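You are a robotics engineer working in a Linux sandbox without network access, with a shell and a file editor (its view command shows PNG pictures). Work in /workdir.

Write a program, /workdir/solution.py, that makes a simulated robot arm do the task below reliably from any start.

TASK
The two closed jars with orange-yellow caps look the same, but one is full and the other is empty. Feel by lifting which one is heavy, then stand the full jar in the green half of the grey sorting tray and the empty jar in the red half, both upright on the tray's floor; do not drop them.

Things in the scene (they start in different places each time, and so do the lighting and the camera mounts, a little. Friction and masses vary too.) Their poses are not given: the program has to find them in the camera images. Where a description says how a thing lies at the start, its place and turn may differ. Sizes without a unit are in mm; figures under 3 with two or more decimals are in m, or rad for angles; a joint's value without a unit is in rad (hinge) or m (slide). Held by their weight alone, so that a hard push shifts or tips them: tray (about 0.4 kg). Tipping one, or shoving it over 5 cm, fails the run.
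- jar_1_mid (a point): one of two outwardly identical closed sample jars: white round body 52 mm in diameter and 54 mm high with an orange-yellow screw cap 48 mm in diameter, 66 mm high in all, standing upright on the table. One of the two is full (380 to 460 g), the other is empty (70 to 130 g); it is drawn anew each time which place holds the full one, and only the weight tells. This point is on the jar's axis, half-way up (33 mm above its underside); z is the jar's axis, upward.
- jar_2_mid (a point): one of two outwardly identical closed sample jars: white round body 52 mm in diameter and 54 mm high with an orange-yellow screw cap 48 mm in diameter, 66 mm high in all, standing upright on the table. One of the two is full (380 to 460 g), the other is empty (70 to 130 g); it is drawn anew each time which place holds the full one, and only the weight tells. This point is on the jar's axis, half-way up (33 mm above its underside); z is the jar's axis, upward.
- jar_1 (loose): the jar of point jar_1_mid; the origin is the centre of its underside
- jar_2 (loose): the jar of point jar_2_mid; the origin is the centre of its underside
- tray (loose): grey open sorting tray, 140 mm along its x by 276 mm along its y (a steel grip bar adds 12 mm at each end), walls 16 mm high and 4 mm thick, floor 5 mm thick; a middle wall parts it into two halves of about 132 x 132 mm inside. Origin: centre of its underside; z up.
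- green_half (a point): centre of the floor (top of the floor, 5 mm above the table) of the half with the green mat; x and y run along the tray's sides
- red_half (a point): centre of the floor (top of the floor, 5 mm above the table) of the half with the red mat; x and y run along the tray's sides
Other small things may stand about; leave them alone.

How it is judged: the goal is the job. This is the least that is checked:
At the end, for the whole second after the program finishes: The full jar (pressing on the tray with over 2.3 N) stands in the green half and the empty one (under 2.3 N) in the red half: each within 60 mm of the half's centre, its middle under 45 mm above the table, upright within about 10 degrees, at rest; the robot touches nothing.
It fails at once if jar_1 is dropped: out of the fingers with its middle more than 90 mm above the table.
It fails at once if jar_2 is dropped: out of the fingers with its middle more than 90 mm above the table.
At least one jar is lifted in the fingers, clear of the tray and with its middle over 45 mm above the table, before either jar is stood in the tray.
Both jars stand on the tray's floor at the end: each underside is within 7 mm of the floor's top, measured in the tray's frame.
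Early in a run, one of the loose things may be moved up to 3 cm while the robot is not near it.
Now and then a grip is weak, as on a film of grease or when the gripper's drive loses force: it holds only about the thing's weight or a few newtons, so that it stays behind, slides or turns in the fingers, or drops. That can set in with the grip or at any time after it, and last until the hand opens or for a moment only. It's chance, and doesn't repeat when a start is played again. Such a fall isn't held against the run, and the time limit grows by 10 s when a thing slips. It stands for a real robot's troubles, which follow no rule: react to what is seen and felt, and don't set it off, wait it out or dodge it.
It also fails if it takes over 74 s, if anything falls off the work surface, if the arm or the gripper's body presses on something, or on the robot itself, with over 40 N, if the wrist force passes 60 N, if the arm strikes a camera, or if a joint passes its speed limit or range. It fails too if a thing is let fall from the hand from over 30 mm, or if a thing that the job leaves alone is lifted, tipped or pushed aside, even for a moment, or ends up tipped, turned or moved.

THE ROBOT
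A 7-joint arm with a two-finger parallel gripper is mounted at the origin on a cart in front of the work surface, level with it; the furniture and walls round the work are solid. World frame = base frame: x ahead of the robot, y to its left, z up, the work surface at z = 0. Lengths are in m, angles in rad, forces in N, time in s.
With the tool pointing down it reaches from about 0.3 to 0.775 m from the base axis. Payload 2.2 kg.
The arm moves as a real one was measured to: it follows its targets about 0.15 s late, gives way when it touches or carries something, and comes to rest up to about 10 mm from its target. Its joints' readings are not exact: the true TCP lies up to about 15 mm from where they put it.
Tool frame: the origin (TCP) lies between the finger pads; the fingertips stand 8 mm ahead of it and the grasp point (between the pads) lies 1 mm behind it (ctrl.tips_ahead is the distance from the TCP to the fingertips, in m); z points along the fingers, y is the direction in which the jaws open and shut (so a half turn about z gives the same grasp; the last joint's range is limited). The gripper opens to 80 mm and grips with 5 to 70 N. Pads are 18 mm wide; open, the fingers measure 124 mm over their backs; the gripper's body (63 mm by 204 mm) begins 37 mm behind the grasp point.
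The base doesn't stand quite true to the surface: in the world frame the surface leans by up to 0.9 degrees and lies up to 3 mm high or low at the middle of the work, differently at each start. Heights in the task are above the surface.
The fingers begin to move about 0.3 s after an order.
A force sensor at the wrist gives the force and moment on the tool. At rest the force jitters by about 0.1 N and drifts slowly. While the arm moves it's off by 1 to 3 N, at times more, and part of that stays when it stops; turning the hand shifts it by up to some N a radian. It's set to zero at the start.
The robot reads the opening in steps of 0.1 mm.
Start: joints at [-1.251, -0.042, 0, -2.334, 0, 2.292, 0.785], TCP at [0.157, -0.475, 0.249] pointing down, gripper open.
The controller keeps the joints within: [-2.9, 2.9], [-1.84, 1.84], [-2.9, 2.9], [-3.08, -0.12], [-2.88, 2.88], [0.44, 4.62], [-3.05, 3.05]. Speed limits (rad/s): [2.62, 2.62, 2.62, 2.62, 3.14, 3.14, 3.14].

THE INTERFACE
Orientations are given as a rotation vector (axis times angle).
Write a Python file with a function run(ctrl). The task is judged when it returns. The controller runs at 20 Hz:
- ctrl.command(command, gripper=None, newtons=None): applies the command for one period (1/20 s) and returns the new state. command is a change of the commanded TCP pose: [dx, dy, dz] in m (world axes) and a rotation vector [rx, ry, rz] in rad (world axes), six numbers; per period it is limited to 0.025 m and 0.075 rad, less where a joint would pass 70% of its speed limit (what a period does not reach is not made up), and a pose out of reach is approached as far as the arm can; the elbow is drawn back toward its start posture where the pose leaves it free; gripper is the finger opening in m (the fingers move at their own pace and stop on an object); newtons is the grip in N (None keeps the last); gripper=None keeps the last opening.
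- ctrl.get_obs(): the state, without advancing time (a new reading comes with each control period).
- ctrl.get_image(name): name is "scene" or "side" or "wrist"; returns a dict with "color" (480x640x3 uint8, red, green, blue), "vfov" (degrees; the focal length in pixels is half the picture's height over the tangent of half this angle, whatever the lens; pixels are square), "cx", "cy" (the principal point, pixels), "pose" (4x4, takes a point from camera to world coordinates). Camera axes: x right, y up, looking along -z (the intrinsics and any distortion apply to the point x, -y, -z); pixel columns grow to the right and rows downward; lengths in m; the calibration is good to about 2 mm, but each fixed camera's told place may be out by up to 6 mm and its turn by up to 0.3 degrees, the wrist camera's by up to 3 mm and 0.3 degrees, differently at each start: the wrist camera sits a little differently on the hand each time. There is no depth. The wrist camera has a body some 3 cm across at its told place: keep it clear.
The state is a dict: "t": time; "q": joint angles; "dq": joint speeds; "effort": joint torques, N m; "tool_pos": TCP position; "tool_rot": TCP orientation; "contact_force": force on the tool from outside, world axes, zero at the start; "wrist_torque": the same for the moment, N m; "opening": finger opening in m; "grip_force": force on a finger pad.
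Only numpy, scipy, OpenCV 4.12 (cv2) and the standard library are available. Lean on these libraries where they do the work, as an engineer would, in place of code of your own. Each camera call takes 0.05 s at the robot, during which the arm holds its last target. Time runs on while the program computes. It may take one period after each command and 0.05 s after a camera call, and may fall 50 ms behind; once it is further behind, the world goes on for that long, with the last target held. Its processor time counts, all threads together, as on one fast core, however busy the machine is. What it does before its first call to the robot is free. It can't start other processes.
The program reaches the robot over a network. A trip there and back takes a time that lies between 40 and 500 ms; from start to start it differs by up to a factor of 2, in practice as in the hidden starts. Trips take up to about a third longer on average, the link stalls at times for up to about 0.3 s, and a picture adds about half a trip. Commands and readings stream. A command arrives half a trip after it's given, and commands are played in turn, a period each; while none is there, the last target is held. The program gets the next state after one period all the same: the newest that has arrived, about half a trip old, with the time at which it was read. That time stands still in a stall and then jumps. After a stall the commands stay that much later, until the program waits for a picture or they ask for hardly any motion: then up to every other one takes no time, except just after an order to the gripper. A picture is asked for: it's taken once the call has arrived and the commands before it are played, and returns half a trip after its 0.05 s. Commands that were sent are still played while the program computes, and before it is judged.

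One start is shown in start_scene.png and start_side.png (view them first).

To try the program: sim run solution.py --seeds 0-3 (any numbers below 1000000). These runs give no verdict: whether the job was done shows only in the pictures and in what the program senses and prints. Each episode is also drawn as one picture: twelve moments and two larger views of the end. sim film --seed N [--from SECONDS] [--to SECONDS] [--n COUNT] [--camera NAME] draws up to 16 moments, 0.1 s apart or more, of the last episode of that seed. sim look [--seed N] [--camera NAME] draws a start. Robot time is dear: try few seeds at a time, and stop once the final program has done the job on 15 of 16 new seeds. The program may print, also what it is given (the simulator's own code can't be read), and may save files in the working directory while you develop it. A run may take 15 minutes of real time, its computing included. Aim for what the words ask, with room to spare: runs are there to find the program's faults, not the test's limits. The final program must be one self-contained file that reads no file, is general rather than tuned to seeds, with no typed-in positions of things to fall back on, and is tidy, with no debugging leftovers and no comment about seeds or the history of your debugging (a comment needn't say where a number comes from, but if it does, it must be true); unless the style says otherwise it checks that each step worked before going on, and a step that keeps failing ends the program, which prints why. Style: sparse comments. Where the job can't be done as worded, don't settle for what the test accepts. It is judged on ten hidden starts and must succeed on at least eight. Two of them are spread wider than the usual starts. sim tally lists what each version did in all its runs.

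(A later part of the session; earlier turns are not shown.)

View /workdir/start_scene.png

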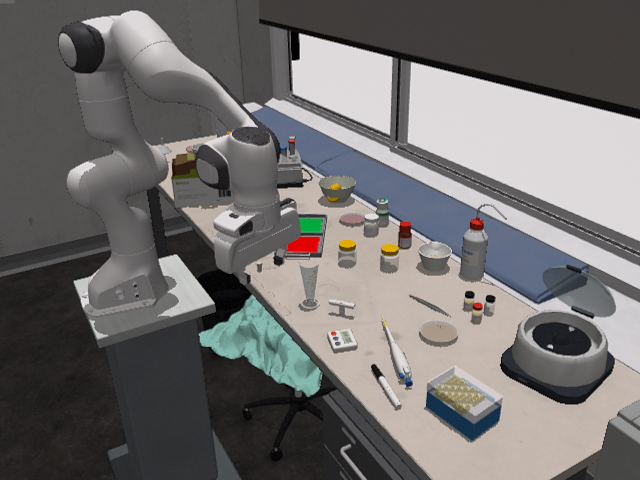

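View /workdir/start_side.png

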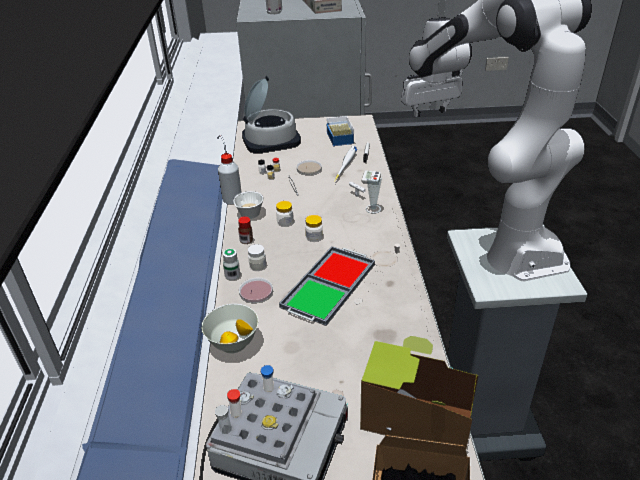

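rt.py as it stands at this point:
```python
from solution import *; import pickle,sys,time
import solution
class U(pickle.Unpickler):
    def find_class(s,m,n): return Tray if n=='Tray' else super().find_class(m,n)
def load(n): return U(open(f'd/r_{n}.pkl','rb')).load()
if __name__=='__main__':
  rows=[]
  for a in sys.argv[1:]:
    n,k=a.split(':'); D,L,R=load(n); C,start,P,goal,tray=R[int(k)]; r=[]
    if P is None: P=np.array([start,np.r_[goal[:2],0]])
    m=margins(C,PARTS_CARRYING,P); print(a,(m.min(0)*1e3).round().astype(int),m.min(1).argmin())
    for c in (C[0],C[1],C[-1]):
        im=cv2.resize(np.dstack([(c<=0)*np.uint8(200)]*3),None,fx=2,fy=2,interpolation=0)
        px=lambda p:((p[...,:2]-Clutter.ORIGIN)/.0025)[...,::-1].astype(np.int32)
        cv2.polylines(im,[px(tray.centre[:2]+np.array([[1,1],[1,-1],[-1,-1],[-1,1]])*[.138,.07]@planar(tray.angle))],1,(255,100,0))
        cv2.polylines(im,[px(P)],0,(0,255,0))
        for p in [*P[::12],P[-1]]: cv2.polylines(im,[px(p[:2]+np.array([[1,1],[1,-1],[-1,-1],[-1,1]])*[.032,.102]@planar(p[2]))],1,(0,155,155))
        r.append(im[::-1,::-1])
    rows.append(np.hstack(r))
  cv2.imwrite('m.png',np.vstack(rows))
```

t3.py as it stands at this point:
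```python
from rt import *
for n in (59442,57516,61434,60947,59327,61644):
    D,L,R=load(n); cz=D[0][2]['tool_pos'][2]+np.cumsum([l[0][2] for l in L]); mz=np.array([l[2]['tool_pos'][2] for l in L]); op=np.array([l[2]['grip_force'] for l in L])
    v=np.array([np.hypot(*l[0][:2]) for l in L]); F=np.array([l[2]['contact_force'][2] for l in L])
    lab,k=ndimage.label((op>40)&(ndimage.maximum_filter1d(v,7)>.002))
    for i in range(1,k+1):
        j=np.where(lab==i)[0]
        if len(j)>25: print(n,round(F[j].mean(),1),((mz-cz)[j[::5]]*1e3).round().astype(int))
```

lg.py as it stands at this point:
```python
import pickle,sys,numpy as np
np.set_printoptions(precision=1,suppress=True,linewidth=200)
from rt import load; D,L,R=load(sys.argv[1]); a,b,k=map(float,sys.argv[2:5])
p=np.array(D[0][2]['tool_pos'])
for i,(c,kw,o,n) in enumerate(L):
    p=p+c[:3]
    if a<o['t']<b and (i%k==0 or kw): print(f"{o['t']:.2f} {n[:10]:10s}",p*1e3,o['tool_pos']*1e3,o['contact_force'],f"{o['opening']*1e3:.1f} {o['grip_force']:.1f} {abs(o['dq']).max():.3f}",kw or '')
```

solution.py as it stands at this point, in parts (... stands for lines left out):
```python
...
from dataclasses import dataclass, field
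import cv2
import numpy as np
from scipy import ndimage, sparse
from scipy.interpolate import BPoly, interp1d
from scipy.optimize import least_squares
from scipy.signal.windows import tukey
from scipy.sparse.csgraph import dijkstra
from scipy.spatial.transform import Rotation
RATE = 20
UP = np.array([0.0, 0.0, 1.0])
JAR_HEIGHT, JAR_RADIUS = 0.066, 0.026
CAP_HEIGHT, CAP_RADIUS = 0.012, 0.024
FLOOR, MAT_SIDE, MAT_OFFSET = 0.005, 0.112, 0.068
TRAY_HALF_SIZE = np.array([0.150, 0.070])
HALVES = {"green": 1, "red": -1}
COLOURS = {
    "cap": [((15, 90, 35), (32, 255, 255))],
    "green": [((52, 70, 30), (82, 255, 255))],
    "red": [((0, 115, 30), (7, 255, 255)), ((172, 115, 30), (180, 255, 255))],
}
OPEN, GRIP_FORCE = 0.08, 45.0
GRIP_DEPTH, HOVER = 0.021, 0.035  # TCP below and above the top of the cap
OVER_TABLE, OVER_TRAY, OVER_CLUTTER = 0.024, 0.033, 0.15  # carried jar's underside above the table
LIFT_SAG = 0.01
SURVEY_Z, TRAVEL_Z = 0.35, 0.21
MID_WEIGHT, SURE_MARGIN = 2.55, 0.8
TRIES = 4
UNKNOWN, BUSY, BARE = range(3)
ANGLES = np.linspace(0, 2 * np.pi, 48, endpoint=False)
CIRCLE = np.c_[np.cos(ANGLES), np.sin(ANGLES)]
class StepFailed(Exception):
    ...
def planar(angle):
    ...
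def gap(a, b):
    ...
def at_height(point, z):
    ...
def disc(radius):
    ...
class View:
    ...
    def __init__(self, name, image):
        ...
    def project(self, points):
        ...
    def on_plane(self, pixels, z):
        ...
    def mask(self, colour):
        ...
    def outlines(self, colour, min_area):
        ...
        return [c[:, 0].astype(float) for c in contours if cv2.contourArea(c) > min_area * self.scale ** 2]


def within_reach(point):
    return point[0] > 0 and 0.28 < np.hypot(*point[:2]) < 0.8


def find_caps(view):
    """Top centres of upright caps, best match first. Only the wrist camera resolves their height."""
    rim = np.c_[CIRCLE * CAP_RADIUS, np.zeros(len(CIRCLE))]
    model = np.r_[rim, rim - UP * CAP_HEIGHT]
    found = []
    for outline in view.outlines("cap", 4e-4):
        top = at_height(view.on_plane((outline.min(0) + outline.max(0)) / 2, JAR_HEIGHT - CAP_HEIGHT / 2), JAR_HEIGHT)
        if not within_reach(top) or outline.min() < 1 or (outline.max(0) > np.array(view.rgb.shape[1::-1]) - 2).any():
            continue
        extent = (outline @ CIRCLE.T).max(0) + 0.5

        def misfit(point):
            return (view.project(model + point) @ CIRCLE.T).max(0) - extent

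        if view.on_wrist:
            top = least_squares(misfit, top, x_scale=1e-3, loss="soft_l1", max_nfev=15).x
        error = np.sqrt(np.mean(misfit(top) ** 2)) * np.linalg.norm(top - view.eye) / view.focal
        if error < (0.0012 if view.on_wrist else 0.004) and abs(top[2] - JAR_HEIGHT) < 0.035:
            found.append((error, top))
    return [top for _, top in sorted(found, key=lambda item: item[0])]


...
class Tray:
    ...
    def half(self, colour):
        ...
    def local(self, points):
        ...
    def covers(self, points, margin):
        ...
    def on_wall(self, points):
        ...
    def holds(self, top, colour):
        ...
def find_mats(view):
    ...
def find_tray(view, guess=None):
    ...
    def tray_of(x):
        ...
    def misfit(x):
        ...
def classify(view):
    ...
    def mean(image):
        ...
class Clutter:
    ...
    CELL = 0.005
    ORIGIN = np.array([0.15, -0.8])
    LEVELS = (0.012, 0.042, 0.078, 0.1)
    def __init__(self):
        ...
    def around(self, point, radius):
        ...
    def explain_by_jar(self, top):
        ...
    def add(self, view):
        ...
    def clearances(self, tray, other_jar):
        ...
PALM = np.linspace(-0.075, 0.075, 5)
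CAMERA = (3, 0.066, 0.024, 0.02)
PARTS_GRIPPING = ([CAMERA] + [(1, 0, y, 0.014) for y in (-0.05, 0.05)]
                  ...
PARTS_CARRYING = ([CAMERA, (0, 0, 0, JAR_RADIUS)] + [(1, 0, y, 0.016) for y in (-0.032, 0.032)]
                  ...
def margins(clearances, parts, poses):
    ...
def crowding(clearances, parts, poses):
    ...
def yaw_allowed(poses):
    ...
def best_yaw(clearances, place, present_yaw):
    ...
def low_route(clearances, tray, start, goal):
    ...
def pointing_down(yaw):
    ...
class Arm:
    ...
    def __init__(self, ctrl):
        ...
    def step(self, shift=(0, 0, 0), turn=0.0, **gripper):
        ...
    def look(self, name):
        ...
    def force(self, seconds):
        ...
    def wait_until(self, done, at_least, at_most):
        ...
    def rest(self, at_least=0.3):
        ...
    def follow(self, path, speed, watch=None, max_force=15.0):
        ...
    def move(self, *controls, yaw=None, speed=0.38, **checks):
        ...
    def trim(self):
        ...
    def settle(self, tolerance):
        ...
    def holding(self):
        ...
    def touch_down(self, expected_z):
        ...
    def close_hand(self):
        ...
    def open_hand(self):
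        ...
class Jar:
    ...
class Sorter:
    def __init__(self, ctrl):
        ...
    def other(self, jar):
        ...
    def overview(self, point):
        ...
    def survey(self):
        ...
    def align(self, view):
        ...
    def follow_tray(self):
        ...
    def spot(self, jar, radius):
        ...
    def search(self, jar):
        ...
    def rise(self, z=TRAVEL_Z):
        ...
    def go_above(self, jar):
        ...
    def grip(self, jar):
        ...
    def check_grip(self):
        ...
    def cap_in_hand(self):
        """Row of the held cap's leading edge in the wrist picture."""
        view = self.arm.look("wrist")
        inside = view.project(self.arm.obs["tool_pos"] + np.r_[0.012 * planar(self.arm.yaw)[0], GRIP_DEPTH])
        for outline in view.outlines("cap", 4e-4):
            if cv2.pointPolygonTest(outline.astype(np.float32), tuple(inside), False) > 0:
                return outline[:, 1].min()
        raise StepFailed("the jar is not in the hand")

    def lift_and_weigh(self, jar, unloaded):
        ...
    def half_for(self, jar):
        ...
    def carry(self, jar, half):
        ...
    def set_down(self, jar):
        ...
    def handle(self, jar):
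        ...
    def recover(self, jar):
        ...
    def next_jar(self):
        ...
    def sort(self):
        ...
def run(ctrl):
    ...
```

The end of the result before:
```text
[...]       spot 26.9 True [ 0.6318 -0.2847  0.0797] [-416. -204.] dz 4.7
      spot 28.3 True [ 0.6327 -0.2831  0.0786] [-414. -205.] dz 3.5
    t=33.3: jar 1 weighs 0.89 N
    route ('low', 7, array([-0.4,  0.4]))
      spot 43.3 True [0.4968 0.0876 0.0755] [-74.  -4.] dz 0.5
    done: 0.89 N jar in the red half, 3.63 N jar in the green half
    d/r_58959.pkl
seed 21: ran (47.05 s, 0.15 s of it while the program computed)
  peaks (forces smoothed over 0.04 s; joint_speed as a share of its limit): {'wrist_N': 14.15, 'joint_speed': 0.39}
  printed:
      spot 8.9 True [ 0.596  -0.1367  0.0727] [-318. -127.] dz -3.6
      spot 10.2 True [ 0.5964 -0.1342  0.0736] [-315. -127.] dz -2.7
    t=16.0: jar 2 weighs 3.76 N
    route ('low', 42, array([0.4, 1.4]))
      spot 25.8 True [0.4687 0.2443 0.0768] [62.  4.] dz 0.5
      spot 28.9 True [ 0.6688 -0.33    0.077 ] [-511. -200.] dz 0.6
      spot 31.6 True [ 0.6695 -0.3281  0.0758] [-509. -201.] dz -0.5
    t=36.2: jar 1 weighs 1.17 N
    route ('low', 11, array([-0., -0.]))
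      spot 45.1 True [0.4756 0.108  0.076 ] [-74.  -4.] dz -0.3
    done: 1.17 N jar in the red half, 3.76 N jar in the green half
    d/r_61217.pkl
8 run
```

```bash
cd /workdir; python3 rt.py 61650:0 58959:1 61217:1 58709:0; cat > df.py <<'E'
from rt import *
T=[]
for n in sys.argv[1:]:
    D,L,R=load(n)
    a,b=D[0][1]['color'],D[-2][1]['color']; c,d=D[1][1]['color'],D[-1][1]['color']
    def ov(a,b):
        g=lambda x:cv2.cvtColor(x,cv2.COLOR_RGB2GRAY).astype(float)
        A,B=g(a),g(b); A*=np.median(B/(A+1)); return np.clip(np.dstack([A,A,B]),0,255).astype(np.uint8)
    T.append(np.hstack([cv2.resize(x,None,fx=1.5,fy=1.5) for x in (ov(a,b)[140:400,180:460],ov(c,d)[130:390,170:530])]))
cv2.imwrite('m2.png',np.vstack([np.hstack(T[i:i+2]) for i in range(0,len(T),2)]))
E
python3 df.py 60633 61024 61650 58709 57247 57950 58959 61217
cat > t3.py <<'E'
from rt import *
for n in sys.argv[1:]:
    D,L,R=load(n); P=np.array([l[2]['tool_pos'] for l in L]); g=np.array([l[2]['grip_force'] for l in L]); F=np.array([l[2]['contact_force'] for l in L])
    lab,k=ndimage.label(g>40); s=''
    for i in range(1,k+1):
        j=np.where(lab==i)[0]
        if len(j)<60: continue
        w=R[-1][4].on_wall(P[j]); z=P[j,2]; far=np.linalg.norm(P[j,:2]-P[j[0],:2],axis=1)>.02
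        s+=f" | over wall min {(z[w].min()-z[-1]+.005)*1e3:.0f}; start {(z[far][0]-z[0])*1e3:.0f} table min {(z[far&~R[-1][4].covers(P[j],.03)].min()-z[0])*1e3:.0f} Fxy {np.linalg.norm(F[j[:-30],:2]-F[j[0],:2],axis=1).max():.1f}"
    print(n,s)
E
python3 t3.py 60633 61024 61650 58709 57247 57950 58959 61217
```

View /workdir/m.png

View /workdir/m2.png

```text
61650:0 [ 0  0  0  0  1  3  7 15 25 32 38 42 47 51 49 46 43 40 38 41 43 48 53 57
 58 58 59 59 59 59] 1
58959:1 [ 7  7  7  8  8 10 14 20 29 39 50 59 68 71 70 69 72 66 58 47 36 26 17 15
 17 19 22 24 28 33 38 45 57 58 57 56 54 54 56 57 58 61 63 69 77 77 68 63
 61 60 60 60 60 60] 2
61217:1 [ 11  11  11  11  11  12  14  16  22  30  36  41  48  59  69  79  87  92
  96  92  92  93  93  95  98 101 104 108 111 111 106  97  91  81  74  73
  75  78  81  86  78  66  57  53  52  52  52  53  53  53] 0
58709:0 [41 41 41 41 42 43 47 55 67 71 67 64 61 58 53 49 47 44 45 48 51 59 67 68
 72 77 82 89 77 64 54 51 51 55 58 52 44 41 40 45 51 52 52 48 44 38 34 30
 28 27 27 27 27 27] 0
60633  | over wall min 31; start 29 table min 29 Fxy 2.2 | over wall min 30; start 20 table min 20 Fxy 2.1
61024  | over wall min 35; start 35 table min 35 Fxy 2.4 | over wall min 34; start 25 table min 21 Fxy 5.7
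61650  | over wall min 39; start 28 table min 28 Fxy 2.3 | over wall min 38; start 28 table min 28 Fxy 2.5
58709  | over wall min 30; start 25 table min 25 Fxy 2.3 | over wall min 33; start 19 table min 19 Fxy 1.9
57247  | over wall min 31; start 21 table min 21 Fxy 2.5 | over wall min 37; start 20 table min 20 Fxy 2.4
57950  | over wall min 29; start 19 table min 19 Fxy 2.7 | over wall min 31; start 19 table min 19 Fxy 1.6
58959  | over wall min 37; start 19 table min 19 Fxy 2.9 | over wall min 38; start 20 table min 19 Fxy 2.4
61217  | over wall min 33; start 20 table min 19 Fxy 2.7 | over wall min 30; start 18 table min 18 Fxy 2.4
```

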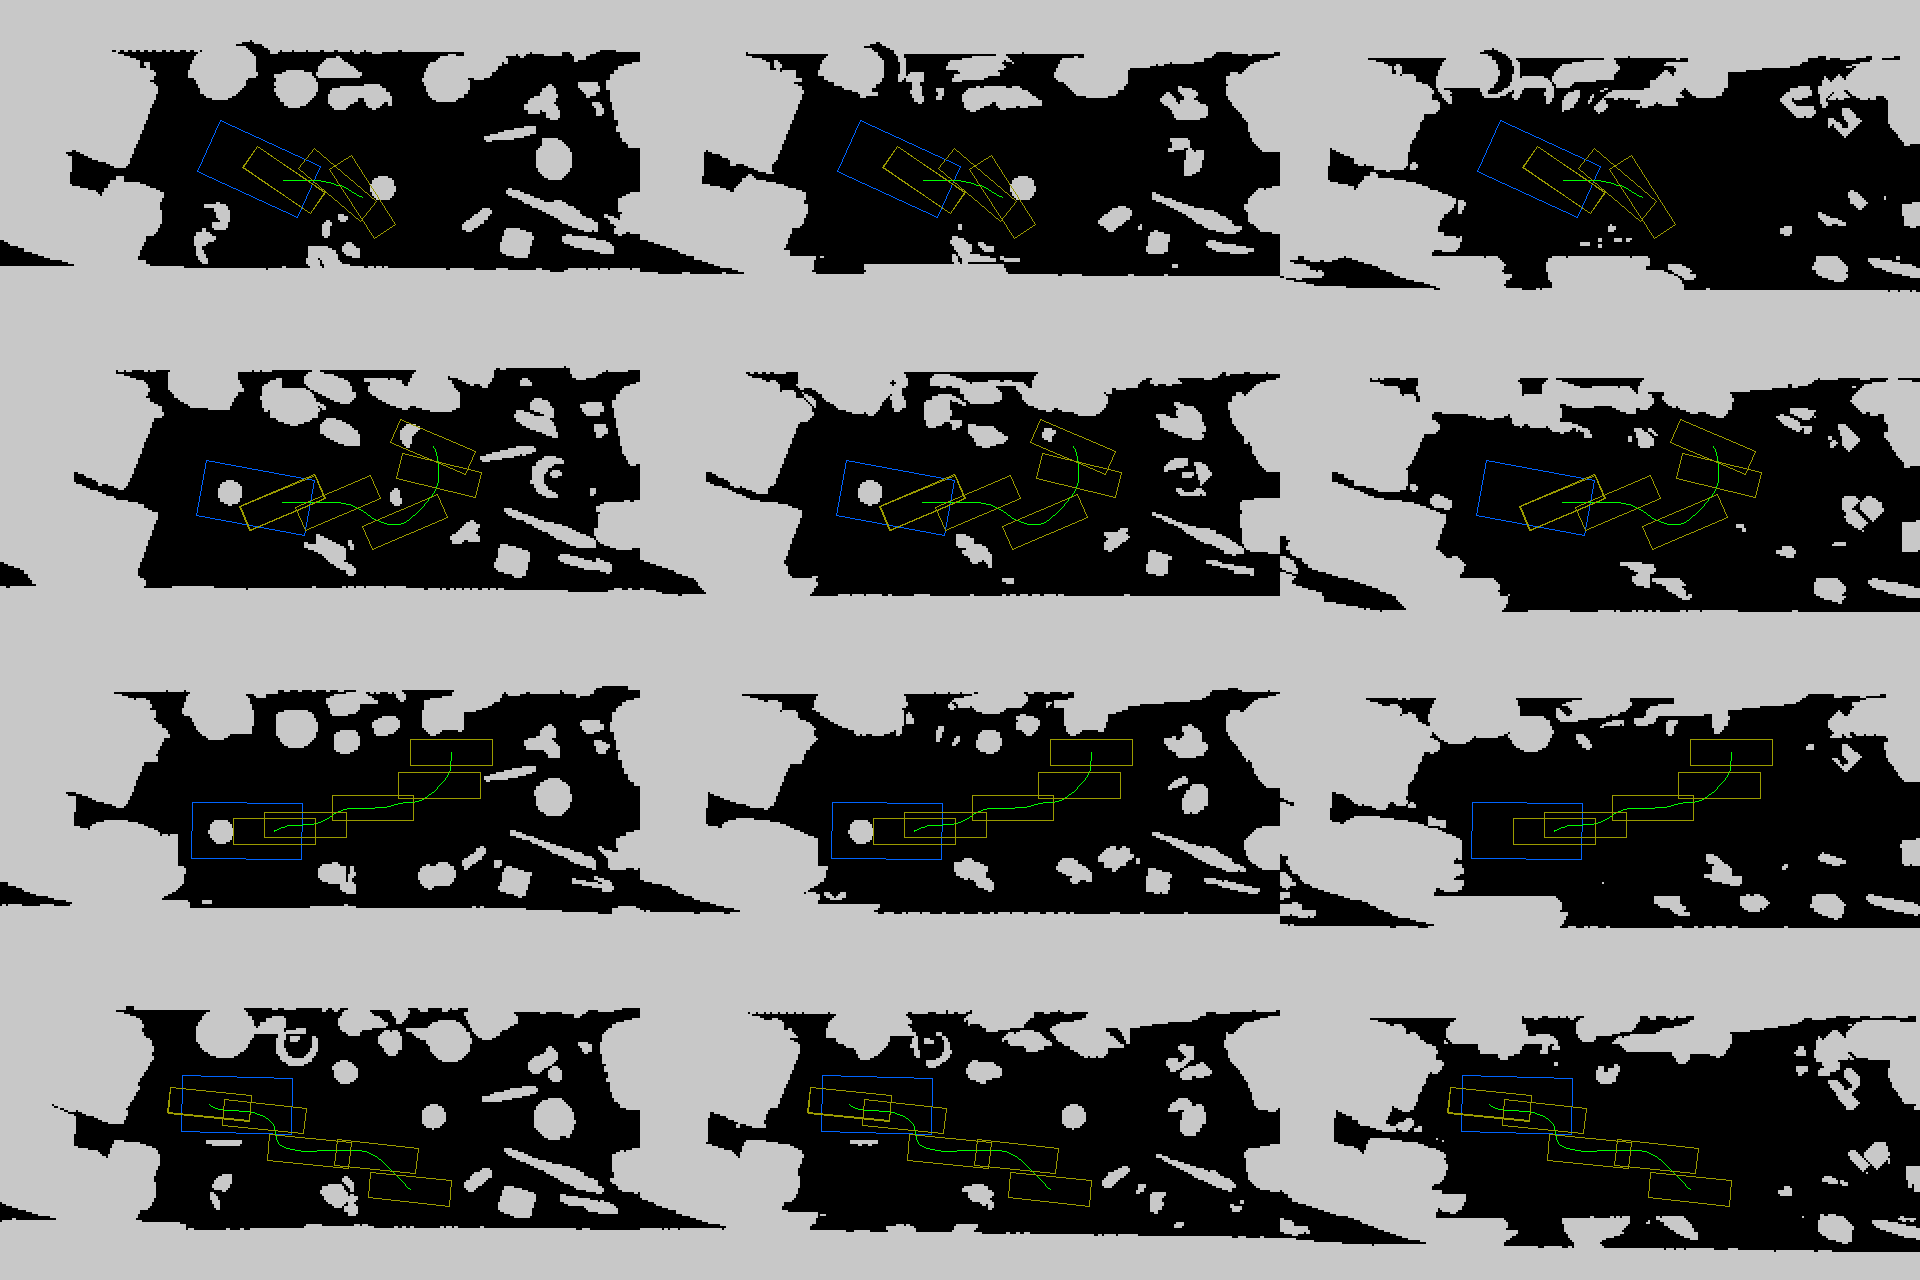

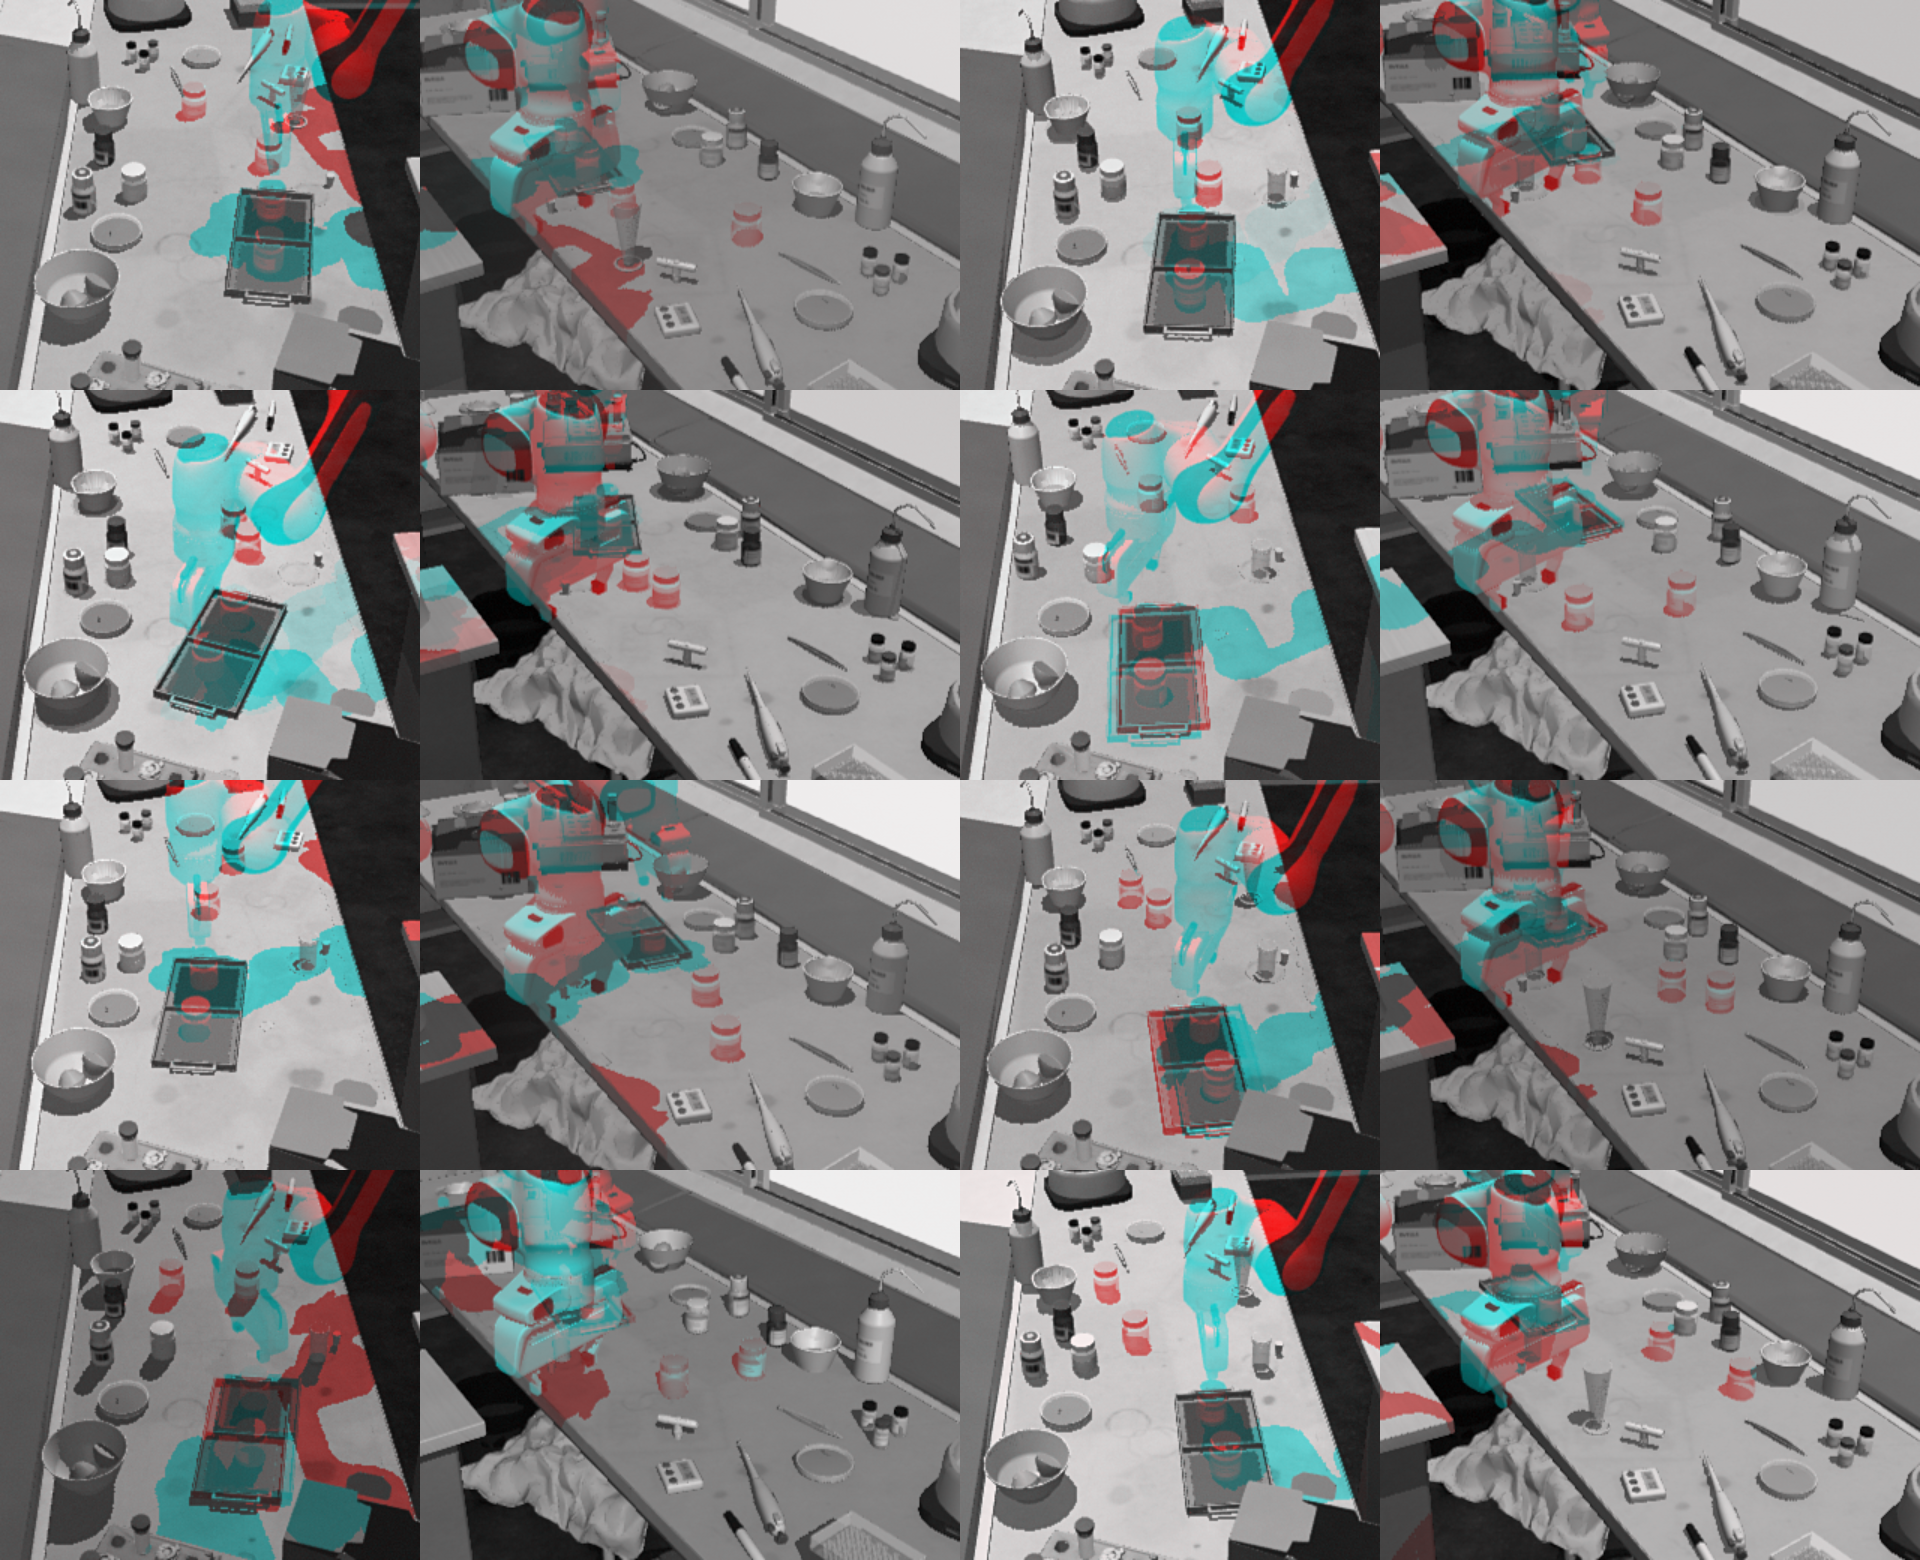

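```bash
cd /workdir; cat > e4.py <<'E'
exec(open('ed.py').read())
rep('''def find_caps(view):''','''def split_at_waist(outline, min_depth):
    """Part the outline of two caps that run together in the picture."""
    points = outline.astype(np.int32)
    hull = np.sort(cv2.convexHull(points, returnPoints=False), axis=0)
    defects = cv2.convexityDefects(points, hull)
    cuts = [] if defects is None else sorted(far for _, _, far, depth in defects[:, 0] if depth / 256 > min_depth)
    if len(cuts) != 2:
        return [outline]
    return [outline[cuts[0]:cuts[1]], np.r_[outline[cuts[1]:], outline[:cuts[0]]]]


def cap_outlines(view):
    return [part for outline in view.outlines("cap", 4e-4) for part in split_at_waist(outline, 0.007 * view.scale)]


def find_caps(view):''')
rep('''    for outline in view.outlines("cap", 4e-4):
        top =''','''    for outline in cap_outlines(view):
        top =''')
rep('''        for outline in view.outlines("cap", 4e-4):
            if cv2''','''        for outline in cap_outlines(view):
            if cv2''')
save()
E
cp solution.py old.py; python3 e4.py; cat > t5.py <<'E'
from rt import *; import old,glob
np.set_printoptions(precision=3,suppress=True,linewidth=200)
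for n in (58709,57950,58959,61024):
    D,L,R=load(n); g=R[0][4]
    print(n,[(round(d[2]['t']),(lambda t:t and (t.centre[:2]*1e3).round().tolist())(find_tray(View(*d[:2]),g))) for d in D if d[0]=='side'])
D,L,R=load(61650); print(find_caps(View(*D[0][:2])))
k=0
for f in glob.glob('d/r_*'):
    for d in load(f[4:-4])[0]:
        v=View(*d[:2]); a,b=find_caps(v),old.find_caps(v); k+=1
        if len(a)!=len(b): print(f,d[0],round(d[2]['t'],1),a,b)
print(k)
# synthetic touching caps
d=D[9]; v=View(*d[:2]); j=min(find_caps(v),key=lambda p:gap(p,d[2]['tool_pos'])); rim=np.c_[CIRCLE*.024,np.zeros(48)]
for ang in np.arange(0,6.2,.8):
    im=dict(d[1]); c=np.full((480,640,3),150,np.uint8)
    for p in (j,j+.053*np.r_[np.cos(ang),np.sin(ang),0]):
        cv2.fillConvexPoly(c,cv2.convexHull(v.project(np.r_[rim,rim-UP*.012]+p).round().astype(np.int32)),(220,160,50))
    im['color']=c; w=View('wrist',im); print(round(ang,1),len(old.find_caps(w)),[(p-j)*1e3 for p in find_caps(w)])
E
python3 t5.py; python3 lg.py 61024 29.8 35 3
```

```text
58709 [(0, [556.0, 188.0]), (6, [572.0, 204.0]), (16, [571.0, 204.0]), (34, [572.0, 204.0]), (42, [572.0, 204.0])]
57950 [(0, [512.0, 215.0]), (6, [484.0, 216.0]), (17, [484.0, 216.0]), (35, [484.0, 216.0]), (44, [484.0, 216.0])]
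58959 [(0, [521.0, 174.0]), (6, [502.0, 165.0]), (15, [502.0, 165.0]), (34, [502.0, 165.0]), (44, [502.0, 166.0])]
61024 [(0, [528.0, 159.0]), (5, [528.0, 159.0]), (14, [528.0, 159.0]), (30, [528.0, 160.0]), (38, [528.0, 159.0])]
[array([ 0.475, -0.193,  0.066]), array([ 0.456, -0.111,  0.066])]
d/r_61650.pkl side 4.9 [array([ 0.456, -0.111,  0.066]), array([ 0.476, -0.161,  0.066])] []
d/r_61650.pkl scene 5.0 [array([ 0.477, -0.149,  0.066]), array([ 0.464, -0.094,  0.066])] []
d/r_60543.pkl side 5.4 [array([ 0.473, -0.172,  0.066]), array([ 0.544, -0.18 ,  0.066]), array([0.352, 0.347, 0.066])] [array([ 0.473, -0.172,  0.066]), array([ 0.544, -0.18 ,  0.066])]
d/r_57516.pkl scene 6.2 [array([ 0.517, -0.41 ,  0.066]), array([0.468, 0.006, 0.066]), array([0.438, 0.669, 0.066])] [array([ 0.517, -0.41 ,  0.066]), array([0.468, 0.006, 0.066])]
515
0.0 2 [array([ 0.2  , -0.818,  1.437]), array([52.538, -0.717,  1.307])]
0.8 0 [array([ 0.151, -0.78 ,  1.295]), array([36.675, 36.92 ,  1.3  ])]
1.6 0 [array([ 0.18 , -0.803,  1.32 ]), array([-1.398, 51.585,  1.529])]
2.4 0 [array([ 0.233, -0.761,  1.245]), array([-38.531,  34.483,   1.6  ])]
3.2 2 [array([ 0.2  , -0.818,  1.437]), array([-52.104,  -3.91 ,   1.57 ])]
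4.0 2 [array([ 0.2  , -0.818,  1.437]), array([-34.099, -40.43 ,   1.338])]
4.8 0 [array([  4.699, -52.929,   1.138]), array([ 0.209, -0.893,  1.507])]
5.6 2 [array([ 40.84 , -33.822,   1.157]), array([ 0.2  , -0.818,  1.437])]
29.83 force      [ 513.1 -247.9   82. ] [ 517.4 -249.    76.9] [-0.2 -0.1 -0.4] 49.5 45.0 0.008 
30.29 follow     [ 513.1 -247.9   80.2] [ 517.4 -249.    76.9] [-0.3 -0.1 -0.3] 49.5 45.0 0.001 
30.43 follow     [ 519.5 -236.8   79.9] [ 517.3 -249.    76.8] [-0.1 -0.3 -0.1] 49.5 45.0 0.007 
30.60 follow     [ 525.2 -217.1   79.9] [ 519.1 -244.4   76.6] [-1.5 -2.1 -0.4] 49.5 45.0 0.125 
30.73 follow     [ 526.8 -196.4   79.9] [ 525.5 -229.7   76.3] [-1.4 -0.7  0.1] 49.5 45.0 0.251 
30.89 follow     [ 527.1 -175.7   79.9] [ 531.7 -206.2   74.2] [-0.4 -0.4  1. ] 49.5 45.0 0.259 
31.03 follow     [ 527.1 -154.9   79.9] [ 532.7 -186.9   72.2] [ 0.   0.3 -0. ] 49.5 45.0 0.250 
31.19 follow     [ 527.1 -134.1   80.2] [ 532.1 -165.4   72.5] [-0.2  0.1 -1. ] 49.5 45.0 0.263 
31.34 follow     [ 527.2 -113.5   82.8] [ 531.  -144.1   73.5] [-0.3 -1.1  0.9] 49.5 45.0 0.270 
31.49 follow     [527.9 -93.   85.5] [ 530.4 -123.1   74.9] [ 0.1 -0.3 -1.3] 49.5 45.0 0.272 
31.62 follow     [530.8 -72.9  89.7] [ 530.6 -104.8   77.4] [-0.7 -0.6  0.2] 49.5 45.0 0.273 
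31.79 follow     [535.7 -52.9  92.2] [532.2 -82.1  81.7] [ 0.3  0.8 -1.2] 49.5 45.0 0.275 
31.94 follow     [539.6 -32.5  92.3] [535.9 -61.9  85.9] [-0.2 -0.1  0.1] 49.5 45.0 0.275 
32.09 follow     [540.9 -11.8  92.3] [538.6 -41.5  87.5] [ 0.1 -0.2  0.2] 49.5 45.0 0.277 
32.24 follow     [541.1   9.   92.3] [539.8 -20.8  87.5] [ 0.6 -0.8  1. ] 49.5 45.0 0.279 
32.39 follow     [541.1  29.8  92.3] [540.2  -0.1  87.6] [ 0.2  0.4 -0.4] 49.5 45.0 0.277 
32.54 follow     [540.8  50.5  92.3] [539.9  20.6  87.7] [0.3 0.8 0.8] 49.5 45.0 0.275 
32.69 follow     [539.6  70.   92.3] [539.4  41.2  88.1] [-1.2 -0.6 -1.2] 49.5 45.0 0.274 
32.84 follow     [537.9  78.5  92.3] [538.5  61.7  88.9] [-0.2  0.2  0.6] 49.5 45.0 0.261 
32.99 wait_until [537.7  78.8  92.3] [536.7  77.7  89.1] [-0.2  1.1  0.2] 49.5 45.0 0.141 
33.14 wait_until [537.7  78.8  92.3] [536.1  81.3  89. ] [-0.5  0.5 -0. ] 49.5 45.0 0.015 
33.29 force      [537.7  78.8  92.3] [536.4  79.6  89. ] [-0.3 -0.2 -0.3] 49.5 45.0 0.011 
33.44 touch_down [537.7  78.8  90.6] [536.4  79.3  89. ] [-0.4  0.3 -0.3] 49.5 45.0 0.001 
33.59 touch_down [537.7  78.8  85.3] [536.4  79.2  89. ] [-0.3 -0.1 -0.2] 49.5 45.0 0.003 
33.73 touch_down [537.7  78.8  80.1] [536.4  78.8  88.8] [-0.4 -0.   0.3] 49.5 45.0 0.012 
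33.89 touch_down [537.7  78.8  74.8] [534.7  78.2  85.1] [-0.3 -0.4 -0.2] 49.5 45.0 0.067 
34.04 touch_down [537.7  78.8  69.6] [532.4  77.9  79.3] [-0.6 -0.2 -0.6] 49.5 45.0 0.077 
34.19 touch_down [537.7  78.8  64.3] [531.6  77.8  74. ] [-0.5  0.3 -0.4] 49.5 45.0 0.076 
34.26 touch_down [537.7  78.8  59.1] [531.4  77.7  71.8] [-1.   0.3 -0.5] 49.5 45.0 0.075 
34.49 touch_down [537.7  78.8  53.8] [530.7  77.6  64.4] [-0.9  0.2 -0.7] 49.5 45.0 0.051 
34.61 touch_down [537.7  78.8  48.6] [531.1  77.6  63.4] [-0.4 -0.1 -0.1] 49.5 45.0 0.011 
34.80 touch_down [537.7  78.8  43.3] [530.8  77.5  60.6] [-0.1 -0.3 -0. ] 49.5 45.0 0.071 
34.94 wait_until [537.7  78.8  41.6] [531.5  77.6  58.1] [-1.4 -0.   7.9] 49.5 45.0 0.028
```

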